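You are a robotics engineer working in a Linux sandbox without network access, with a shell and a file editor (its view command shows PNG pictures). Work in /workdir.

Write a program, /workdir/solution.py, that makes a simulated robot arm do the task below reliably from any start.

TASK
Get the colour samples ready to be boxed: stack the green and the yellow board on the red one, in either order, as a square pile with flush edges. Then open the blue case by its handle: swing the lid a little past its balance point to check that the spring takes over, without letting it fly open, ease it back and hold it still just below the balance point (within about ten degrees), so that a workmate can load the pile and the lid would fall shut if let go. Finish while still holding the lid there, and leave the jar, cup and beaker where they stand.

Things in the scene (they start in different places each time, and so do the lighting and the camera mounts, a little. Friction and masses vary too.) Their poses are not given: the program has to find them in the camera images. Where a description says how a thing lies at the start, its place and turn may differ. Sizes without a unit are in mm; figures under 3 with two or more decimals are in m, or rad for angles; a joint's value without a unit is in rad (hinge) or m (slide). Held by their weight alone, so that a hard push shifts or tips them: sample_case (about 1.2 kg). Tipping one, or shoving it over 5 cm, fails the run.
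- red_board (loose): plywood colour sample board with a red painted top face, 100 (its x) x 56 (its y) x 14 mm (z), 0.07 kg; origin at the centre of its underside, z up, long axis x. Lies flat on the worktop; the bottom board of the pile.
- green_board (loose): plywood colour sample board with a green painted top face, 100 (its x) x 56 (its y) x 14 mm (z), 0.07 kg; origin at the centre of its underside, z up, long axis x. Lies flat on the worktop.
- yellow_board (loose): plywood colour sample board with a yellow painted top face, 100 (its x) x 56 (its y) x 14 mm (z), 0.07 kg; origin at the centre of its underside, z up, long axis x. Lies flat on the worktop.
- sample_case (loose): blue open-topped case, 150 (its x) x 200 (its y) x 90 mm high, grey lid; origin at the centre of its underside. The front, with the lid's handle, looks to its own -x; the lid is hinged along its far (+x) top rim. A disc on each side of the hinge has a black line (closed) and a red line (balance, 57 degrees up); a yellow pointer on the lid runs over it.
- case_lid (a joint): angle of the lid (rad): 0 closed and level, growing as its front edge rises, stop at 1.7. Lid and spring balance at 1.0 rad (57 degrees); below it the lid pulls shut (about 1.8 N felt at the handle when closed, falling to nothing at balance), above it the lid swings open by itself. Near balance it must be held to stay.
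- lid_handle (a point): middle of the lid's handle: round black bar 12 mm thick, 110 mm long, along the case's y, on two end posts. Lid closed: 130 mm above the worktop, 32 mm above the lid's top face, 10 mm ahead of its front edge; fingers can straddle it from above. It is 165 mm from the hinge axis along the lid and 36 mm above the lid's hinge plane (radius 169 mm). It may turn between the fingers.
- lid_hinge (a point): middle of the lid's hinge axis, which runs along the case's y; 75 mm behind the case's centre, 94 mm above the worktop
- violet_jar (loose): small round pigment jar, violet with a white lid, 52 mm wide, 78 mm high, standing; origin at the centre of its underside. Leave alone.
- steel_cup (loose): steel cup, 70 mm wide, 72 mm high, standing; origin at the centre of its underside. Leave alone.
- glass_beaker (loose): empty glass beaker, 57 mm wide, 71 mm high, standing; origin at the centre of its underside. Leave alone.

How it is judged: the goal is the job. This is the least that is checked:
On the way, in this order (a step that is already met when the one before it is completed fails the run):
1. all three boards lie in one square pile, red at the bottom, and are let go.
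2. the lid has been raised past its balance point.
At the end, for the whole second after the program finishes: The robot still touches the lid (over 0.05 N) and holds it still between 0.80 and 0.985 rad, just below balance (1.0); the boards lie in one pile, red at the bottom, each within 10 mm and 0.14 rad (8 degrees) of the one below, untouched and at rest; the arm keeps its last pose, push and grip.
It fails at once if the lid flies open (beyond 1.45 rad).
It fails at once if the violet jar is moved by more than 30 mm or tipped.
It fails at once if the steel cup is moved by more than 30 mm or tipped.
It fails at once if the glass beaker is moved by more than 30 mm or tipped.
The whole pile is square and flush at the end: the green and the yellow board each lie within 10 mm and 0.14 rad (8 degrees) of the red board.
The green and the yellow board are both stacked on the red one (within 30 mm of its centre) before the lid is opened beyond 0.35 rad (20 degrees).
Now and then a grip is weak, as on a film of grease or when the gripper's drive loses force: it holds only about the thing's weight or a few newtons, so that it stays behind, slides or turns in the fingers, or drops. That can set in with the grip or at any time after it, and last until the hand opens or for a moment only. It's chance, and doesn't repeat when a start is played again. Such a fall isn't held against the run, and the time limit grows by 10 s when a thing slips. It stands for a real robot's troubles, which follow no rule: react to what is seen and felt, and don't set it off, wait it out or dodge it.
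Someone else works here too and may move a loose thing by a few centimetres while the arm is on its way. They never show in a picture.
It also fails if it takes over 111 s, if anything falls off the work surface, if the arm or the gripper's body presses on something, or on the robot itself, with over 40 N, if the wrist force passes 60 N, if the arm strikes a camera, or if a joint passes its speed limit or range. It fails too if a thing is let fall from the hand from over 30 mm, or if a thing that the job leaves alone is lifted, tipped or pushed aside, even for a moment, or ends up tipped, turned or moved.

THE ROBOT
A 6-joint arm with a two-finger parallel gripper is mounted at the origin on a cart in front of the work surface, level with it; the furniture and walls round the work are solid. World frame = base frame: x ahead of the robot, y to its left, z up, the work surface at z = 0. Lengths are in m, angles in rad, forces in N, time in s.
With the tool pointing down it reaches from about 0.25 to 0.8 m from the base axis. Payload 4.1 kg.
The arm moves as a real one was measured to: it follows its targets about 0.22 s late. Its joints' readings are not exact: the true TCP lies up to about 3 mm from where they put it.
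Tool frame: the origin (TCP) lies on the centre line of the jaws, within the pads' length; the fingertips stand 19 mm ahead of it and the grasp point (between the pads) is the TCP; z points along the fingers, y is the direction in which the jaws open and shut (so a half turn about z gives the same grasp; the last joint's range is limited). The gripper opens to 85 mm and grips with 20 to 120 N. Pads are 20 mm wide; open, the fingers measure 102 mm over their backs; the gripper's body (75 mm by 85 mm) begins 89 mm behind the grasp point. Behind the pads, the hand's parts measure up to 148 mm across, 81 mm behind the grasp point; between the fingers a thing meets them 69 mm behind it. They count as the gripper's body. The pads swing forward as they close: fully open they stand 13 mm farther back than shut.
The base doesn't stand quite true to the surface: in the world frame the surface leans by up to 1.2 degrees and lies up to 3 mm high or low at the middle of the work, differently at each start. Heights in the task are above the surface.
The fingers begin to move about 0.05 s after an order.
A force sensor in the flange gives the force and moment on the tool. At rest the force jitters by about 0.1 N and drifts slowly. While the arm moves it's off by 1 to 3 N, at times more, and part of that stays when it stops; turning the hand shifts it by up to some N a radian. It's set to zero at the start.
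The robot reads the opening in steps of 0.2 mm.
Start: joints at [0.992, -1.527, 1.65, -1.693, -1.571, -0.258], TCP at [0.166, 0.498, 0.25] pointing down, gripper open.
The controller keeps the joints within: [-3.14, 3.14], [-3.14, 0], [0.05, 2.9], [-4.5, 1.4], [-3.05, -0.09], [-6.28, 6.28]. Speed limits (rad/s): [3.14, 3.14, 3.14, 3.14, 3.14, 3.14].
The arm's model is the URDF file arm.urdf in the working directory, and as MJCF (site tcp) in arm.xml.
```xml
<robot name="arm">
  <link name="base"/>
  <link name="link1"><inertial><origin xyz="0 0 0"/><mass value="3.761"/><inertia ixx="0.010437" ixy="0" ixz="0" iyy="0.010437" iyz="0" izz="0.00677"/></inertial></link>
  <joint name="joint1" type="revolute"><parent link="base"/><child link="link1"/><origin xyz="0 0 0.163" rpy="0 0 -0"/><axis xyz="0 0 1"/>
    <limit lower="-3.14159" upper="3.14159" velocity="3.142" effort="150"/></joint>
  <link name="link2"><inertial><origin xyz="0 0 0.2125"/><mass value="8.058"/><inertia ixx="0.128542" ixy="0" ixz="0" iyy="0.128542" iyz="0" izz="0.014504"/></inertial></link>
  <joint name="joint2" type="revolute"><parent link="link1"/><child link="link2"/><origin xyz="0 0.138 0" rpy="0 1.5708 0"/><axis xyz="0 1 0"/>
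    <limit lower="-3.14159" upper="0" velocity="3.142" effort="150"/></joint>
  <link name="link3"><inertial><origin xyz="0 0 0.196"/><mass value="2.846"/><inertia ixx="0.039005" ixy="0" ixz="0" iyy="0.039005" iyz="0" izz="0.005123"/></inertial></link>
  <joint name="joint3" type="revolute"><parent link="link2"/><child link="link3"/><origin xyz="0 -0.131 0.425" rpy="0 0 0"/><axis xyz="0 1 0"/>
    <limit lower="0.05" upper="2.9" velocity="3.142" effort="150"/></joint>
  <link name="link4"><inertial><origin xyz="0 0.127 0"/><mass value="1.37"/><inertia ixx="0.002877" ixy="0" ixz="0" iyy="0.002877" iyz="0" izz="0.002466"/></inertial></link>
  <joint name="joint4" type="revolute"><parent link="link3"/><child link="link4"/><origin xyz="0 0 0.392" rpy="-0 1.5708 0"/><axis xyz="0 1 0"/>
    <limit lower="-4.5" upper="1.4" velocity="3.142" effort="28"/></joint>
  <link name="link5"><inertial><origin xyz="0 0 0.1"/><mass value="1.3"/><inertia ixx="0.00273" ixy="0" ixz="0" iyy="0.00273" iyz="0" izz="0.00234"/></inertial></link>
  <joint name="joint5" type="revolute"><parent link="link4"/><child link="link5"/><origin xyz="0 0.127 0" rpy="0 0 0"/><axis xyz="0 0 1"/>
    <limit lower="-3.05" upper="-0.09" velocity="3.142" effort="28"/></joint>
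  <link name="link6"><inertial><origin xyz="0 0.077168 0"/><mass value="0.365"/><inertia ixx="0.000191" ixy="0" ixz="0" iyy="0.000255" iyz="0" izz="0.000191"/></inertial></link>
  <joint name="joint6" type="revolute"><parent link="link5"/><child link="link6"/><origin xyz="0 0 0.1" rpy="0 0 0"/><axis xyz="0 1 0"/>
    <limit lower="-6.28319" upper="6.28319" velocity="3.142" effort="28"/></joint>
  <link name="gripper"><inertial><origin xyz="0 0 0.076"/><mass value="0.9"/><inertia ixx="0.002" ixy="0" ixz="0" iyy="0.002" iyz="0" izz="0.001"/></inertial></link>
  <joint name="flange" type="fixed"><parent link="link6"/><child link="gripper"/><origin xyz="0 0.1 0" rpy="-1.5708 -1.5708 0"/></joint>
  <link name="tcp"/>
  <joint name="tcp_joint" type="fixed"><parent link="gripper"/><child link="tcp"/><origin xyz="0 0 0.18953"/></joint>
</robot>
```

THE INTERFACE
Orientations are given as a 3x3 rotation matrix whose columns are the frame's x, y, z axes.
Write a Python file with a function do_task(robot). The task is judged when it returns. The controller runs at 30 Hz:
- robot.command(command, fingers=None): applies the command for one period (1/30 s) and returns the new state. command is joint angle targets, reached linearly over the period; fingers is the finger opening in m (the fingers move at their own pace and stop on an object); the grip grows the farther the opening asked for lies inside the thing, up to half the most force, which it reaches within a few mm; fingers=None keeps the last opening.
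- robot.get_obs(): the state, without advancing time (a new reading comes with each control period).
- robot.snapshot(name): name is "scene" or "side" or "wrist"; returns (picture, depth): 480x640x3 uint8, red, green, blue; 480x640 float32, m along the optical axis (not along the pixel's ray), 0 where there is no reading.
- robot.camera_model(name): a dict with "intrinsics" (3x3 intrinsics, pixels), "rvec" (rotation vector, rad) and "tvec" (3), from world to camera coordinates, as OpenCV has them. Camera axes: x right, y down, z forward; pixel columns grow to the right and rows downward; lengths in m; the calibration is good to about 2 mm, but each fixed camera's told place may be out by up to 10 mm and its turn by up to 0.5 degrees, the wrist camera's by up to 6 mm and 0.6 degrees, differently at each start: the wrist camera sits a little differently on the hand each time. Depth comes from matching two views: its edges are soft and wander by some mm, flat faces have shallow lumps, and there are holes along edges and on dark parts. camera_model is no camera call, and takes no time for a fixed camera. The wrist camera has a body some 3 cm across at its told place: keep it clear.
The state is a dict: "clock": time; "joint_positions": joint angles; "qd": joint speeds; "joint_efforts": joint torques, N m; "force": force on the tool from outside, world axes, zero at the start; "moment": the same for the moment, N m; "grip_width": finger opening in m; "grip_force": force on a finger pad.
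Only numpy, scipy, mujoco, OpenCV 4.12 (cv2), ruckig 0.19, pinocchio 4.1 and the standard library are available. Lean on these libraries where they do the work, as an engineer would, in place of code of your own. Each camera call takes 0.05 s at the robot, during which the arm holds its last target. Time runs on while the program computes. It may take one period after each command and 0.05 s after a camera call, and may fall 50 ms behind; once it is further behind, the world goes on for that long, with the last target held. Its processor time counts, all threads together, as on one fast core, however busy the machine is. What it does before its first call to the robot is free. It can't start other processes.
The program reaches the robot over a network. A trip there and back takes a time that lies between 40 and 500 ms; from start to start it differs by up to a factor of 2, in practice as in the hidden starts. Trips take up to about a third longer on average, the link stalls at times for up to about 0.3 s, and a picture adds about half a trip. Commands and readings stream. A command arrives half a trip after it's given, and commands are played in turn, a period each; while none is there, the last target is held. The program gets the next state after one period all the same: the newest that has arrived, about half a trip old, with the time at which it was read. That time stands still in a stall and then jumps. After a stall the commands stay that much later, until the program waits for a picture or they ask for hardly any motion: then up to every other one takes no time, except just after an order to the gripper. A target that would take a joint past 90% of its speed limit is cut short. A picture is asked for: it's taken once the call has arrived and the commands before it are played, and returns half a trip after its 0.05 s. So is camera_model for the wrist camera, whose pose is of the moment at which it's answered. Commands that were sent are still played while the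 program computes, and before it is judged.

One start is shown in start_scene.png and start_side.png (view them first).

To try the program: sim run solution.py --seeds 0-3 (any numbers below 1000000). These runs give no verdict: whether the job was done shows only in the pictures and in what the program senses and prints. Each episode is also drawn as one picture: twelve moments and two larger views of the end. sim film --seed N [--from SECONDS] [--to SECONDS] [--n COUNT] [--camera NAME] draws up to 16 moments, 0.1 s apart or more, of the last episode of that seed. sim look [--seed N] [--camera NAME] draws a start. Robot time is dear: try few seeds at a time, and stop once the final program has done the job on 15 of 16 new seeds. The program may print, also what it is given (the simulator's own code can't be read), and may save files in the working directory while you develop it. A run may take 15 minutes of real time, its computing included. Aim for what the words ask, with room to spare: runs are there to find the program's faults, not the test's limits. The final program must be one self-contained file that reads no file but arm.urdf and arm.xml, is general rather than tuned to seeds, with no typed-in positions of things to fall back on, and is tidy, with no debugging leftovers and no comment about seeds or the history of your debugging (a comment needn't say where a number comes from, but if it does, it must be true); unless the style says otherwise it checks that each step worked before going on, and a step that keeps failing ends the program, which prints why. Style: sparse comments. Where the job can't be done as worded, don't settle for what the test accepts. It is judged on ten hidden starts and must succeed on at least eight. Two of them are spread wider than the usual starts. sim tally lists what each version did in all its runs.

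View /workdir/start_scene.png

View /workdir/start_side.png

```bash
cd /workdir; ls -la; cat arm.xml; sim --help; nproc; python -V
```

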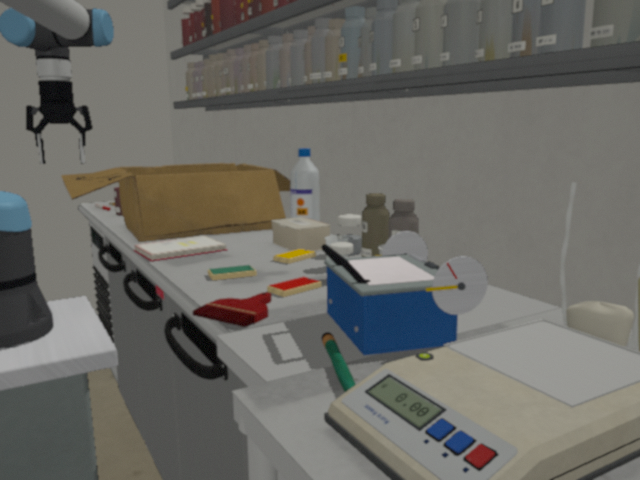

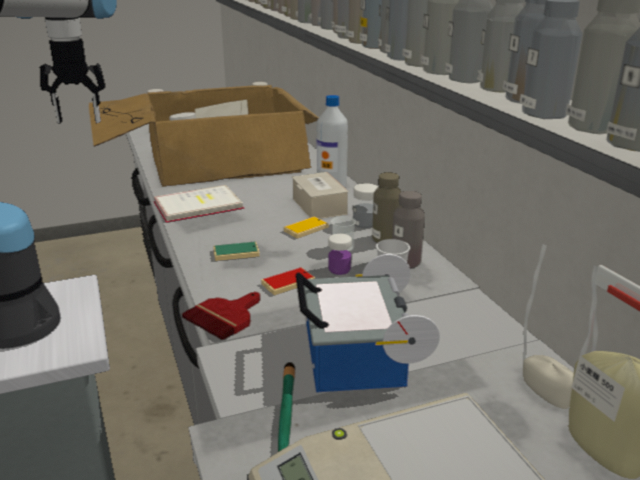

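```text
total 772
drwxr-xr-x  3 agent agent   4096 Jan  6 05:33 .
drwxr-xr-x 23 root  root    4096 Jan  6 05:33 ..
-rw-r--r--  1 agent agent   2854 Jan  1  1970 arm.urdf
-rw-r--r--  1 agent agent   1909 Jan  1  1970 arm.xml
drwxr-xr-x  2 agent agent   4096 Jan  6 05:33 pics
-rw-r--r--  1 agent agent 391322 Jan  1  1970 start_scene.png
-rw-r--r--  1 agent agent 374949 Jan  1  1970 start_side.png
<mujoco model="arm">
  <compiler angle="radian" eulerseq="XYZ"/>
  <worldbody>
    <body name="link1" pos="0 0 0.163" euler="0 0 -0">
      <joint name="joint1" axis="0 0 1" range="-3.14159 3.14159" armature="2.92"/>
      <inertial pos="0 0 0" mass="3.761" fullinertia="0.010437 0.010437 0.00677 0 0 0"/>
      <body name="link2" pos="0 0.138 0" euler="0 1.5708 0">
        <joint name="joint2" axis="0 1 0" range="-3.14159 0" armature="2.92"/>
        <inertial pos="0 0 0.2125" mass="8.058" fullinertia="0.128542 0.128542 0.014504 0 0 0"/>
        <body name="link3" pos="0 -0.131 0.425" euler="0 0 0">
          <joint name="joint3" axis="0 1 0" range="0.05 2.9" armature="2.59"/>
          <inertial pos="0 0 0.196" mass="2.846" fullinertia="0.039005 0.039005 0.005123 0 0 0"/>
          <body name="link4" pos="0 0 0.392" euler="-0 1.5708 0">
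            <joint name="joint4" axis="0 1 0" range="-4.5 1.4" armature="0.303"/>
            <inertial pos="0 0.127 0" mass="1.37" fullinertia="0.002877 0.002877 0.002466 0 0 0"/>
            <body name="link5" pos="0 0.127 0" euler="0 0 0">
              <joint name="joint5" axis="0 0 1" range="-3.05 -0.09" armature="0.298"/>
              <inertial pos="0 0 0.1" mass="1.3" fullinertia="0.00273 0.00273 0.00234 0 0 0"/>
              <body name="link6" pos="0 0 0.1" euler="0 0 0">
                <joint name="joint6" axis="0 1 0" range="-6.28319 6.28319" armature="0.292"/>
                <inertial pos="0 0.077168 0" mass="0.365" fullinertia="0.000191 0.000255 0.000191 0 0 0"/>
                <body name="gripper" pos="0 0.1 0" euler="-1.5708 -1.5708 0">
                  <inertial pos="0 0 0.076" mass="0.9" diaginertia="0.002 0.002 0.001"/>
                  <site name="tcp" pos="0 0 0.18953"/>
                </body>
              </body>
            </body>
          </body>
        </body>
      </body>
    </body>
  </worldbody>
</mujoco>usage: sim [-h] {run,look,film,tally} ...

positional arguments:
  {run,look,film,tally}

options:
  -h, --help            show this help message and exit
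4
Python 3.13.15
```

```bash
cd /workdir; sim run --help; sim look --help; sim film --help; sim tally; for s in 1 2 3 4 5 6; do sim look --seed $s --camera side; done; sim look --seed 1 --camera wrist; ls pics
```

```text
usage: sim run [-h] [--seeds SEEDS] [--film] program

positional arguments:
  program

options:
  -h, --help     show this help message and exit
  --seeds SEEDS
  --film
usage: sim look [-h] [--seed SEED] [--camera CAMERA]

options:
  -h, --help       show this help message and exit
  --seed SEED
  --camera CAMERA
usage: sim film [-h] [--seed SEED] [--from START] [--to STOP] [--n N]
                [--camera CAMERA]

options:
  -h, --help       show this help message and exit
  --seed SEED
  --from START
  --to STOP
  --n N
  --camera CAMERA
no runs yet
picture: /workdir/pics/look_1.png
picture: /workdir/pics/look_2.png
picture: /workdir/pics/look_3.png
picture: /workdir/pics/look_4.png
picture: /workdir/pics/look_5.png
picture: /workdir/pics/look_6.png
picture: /workdir/pics/look_7.png
look_1.png
look_2.png
look_3.png
look_4.png
look_5.png
look_6.png
look_7.png
```

```bash
cd /workdir; python -c "
import cv2,numpy as np
im=[cv2.imread(f'pics/look_{i}.png') for i in range(1,8)]
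print([i.shape for i in im])
cv2.imwrite('m.png',np.vstack([np.hstack(im[:3]),np.hstack(im[3:6])]))"
```

View /workdir/m.png

View /workdir/pics/look_7.png

```text
[(480, 640, 3), (480, 640, 3), (480, 640, 3), (480, 640, 3), (480, 640, 3), (480, 640, 3), (480, 640, 3)]
```

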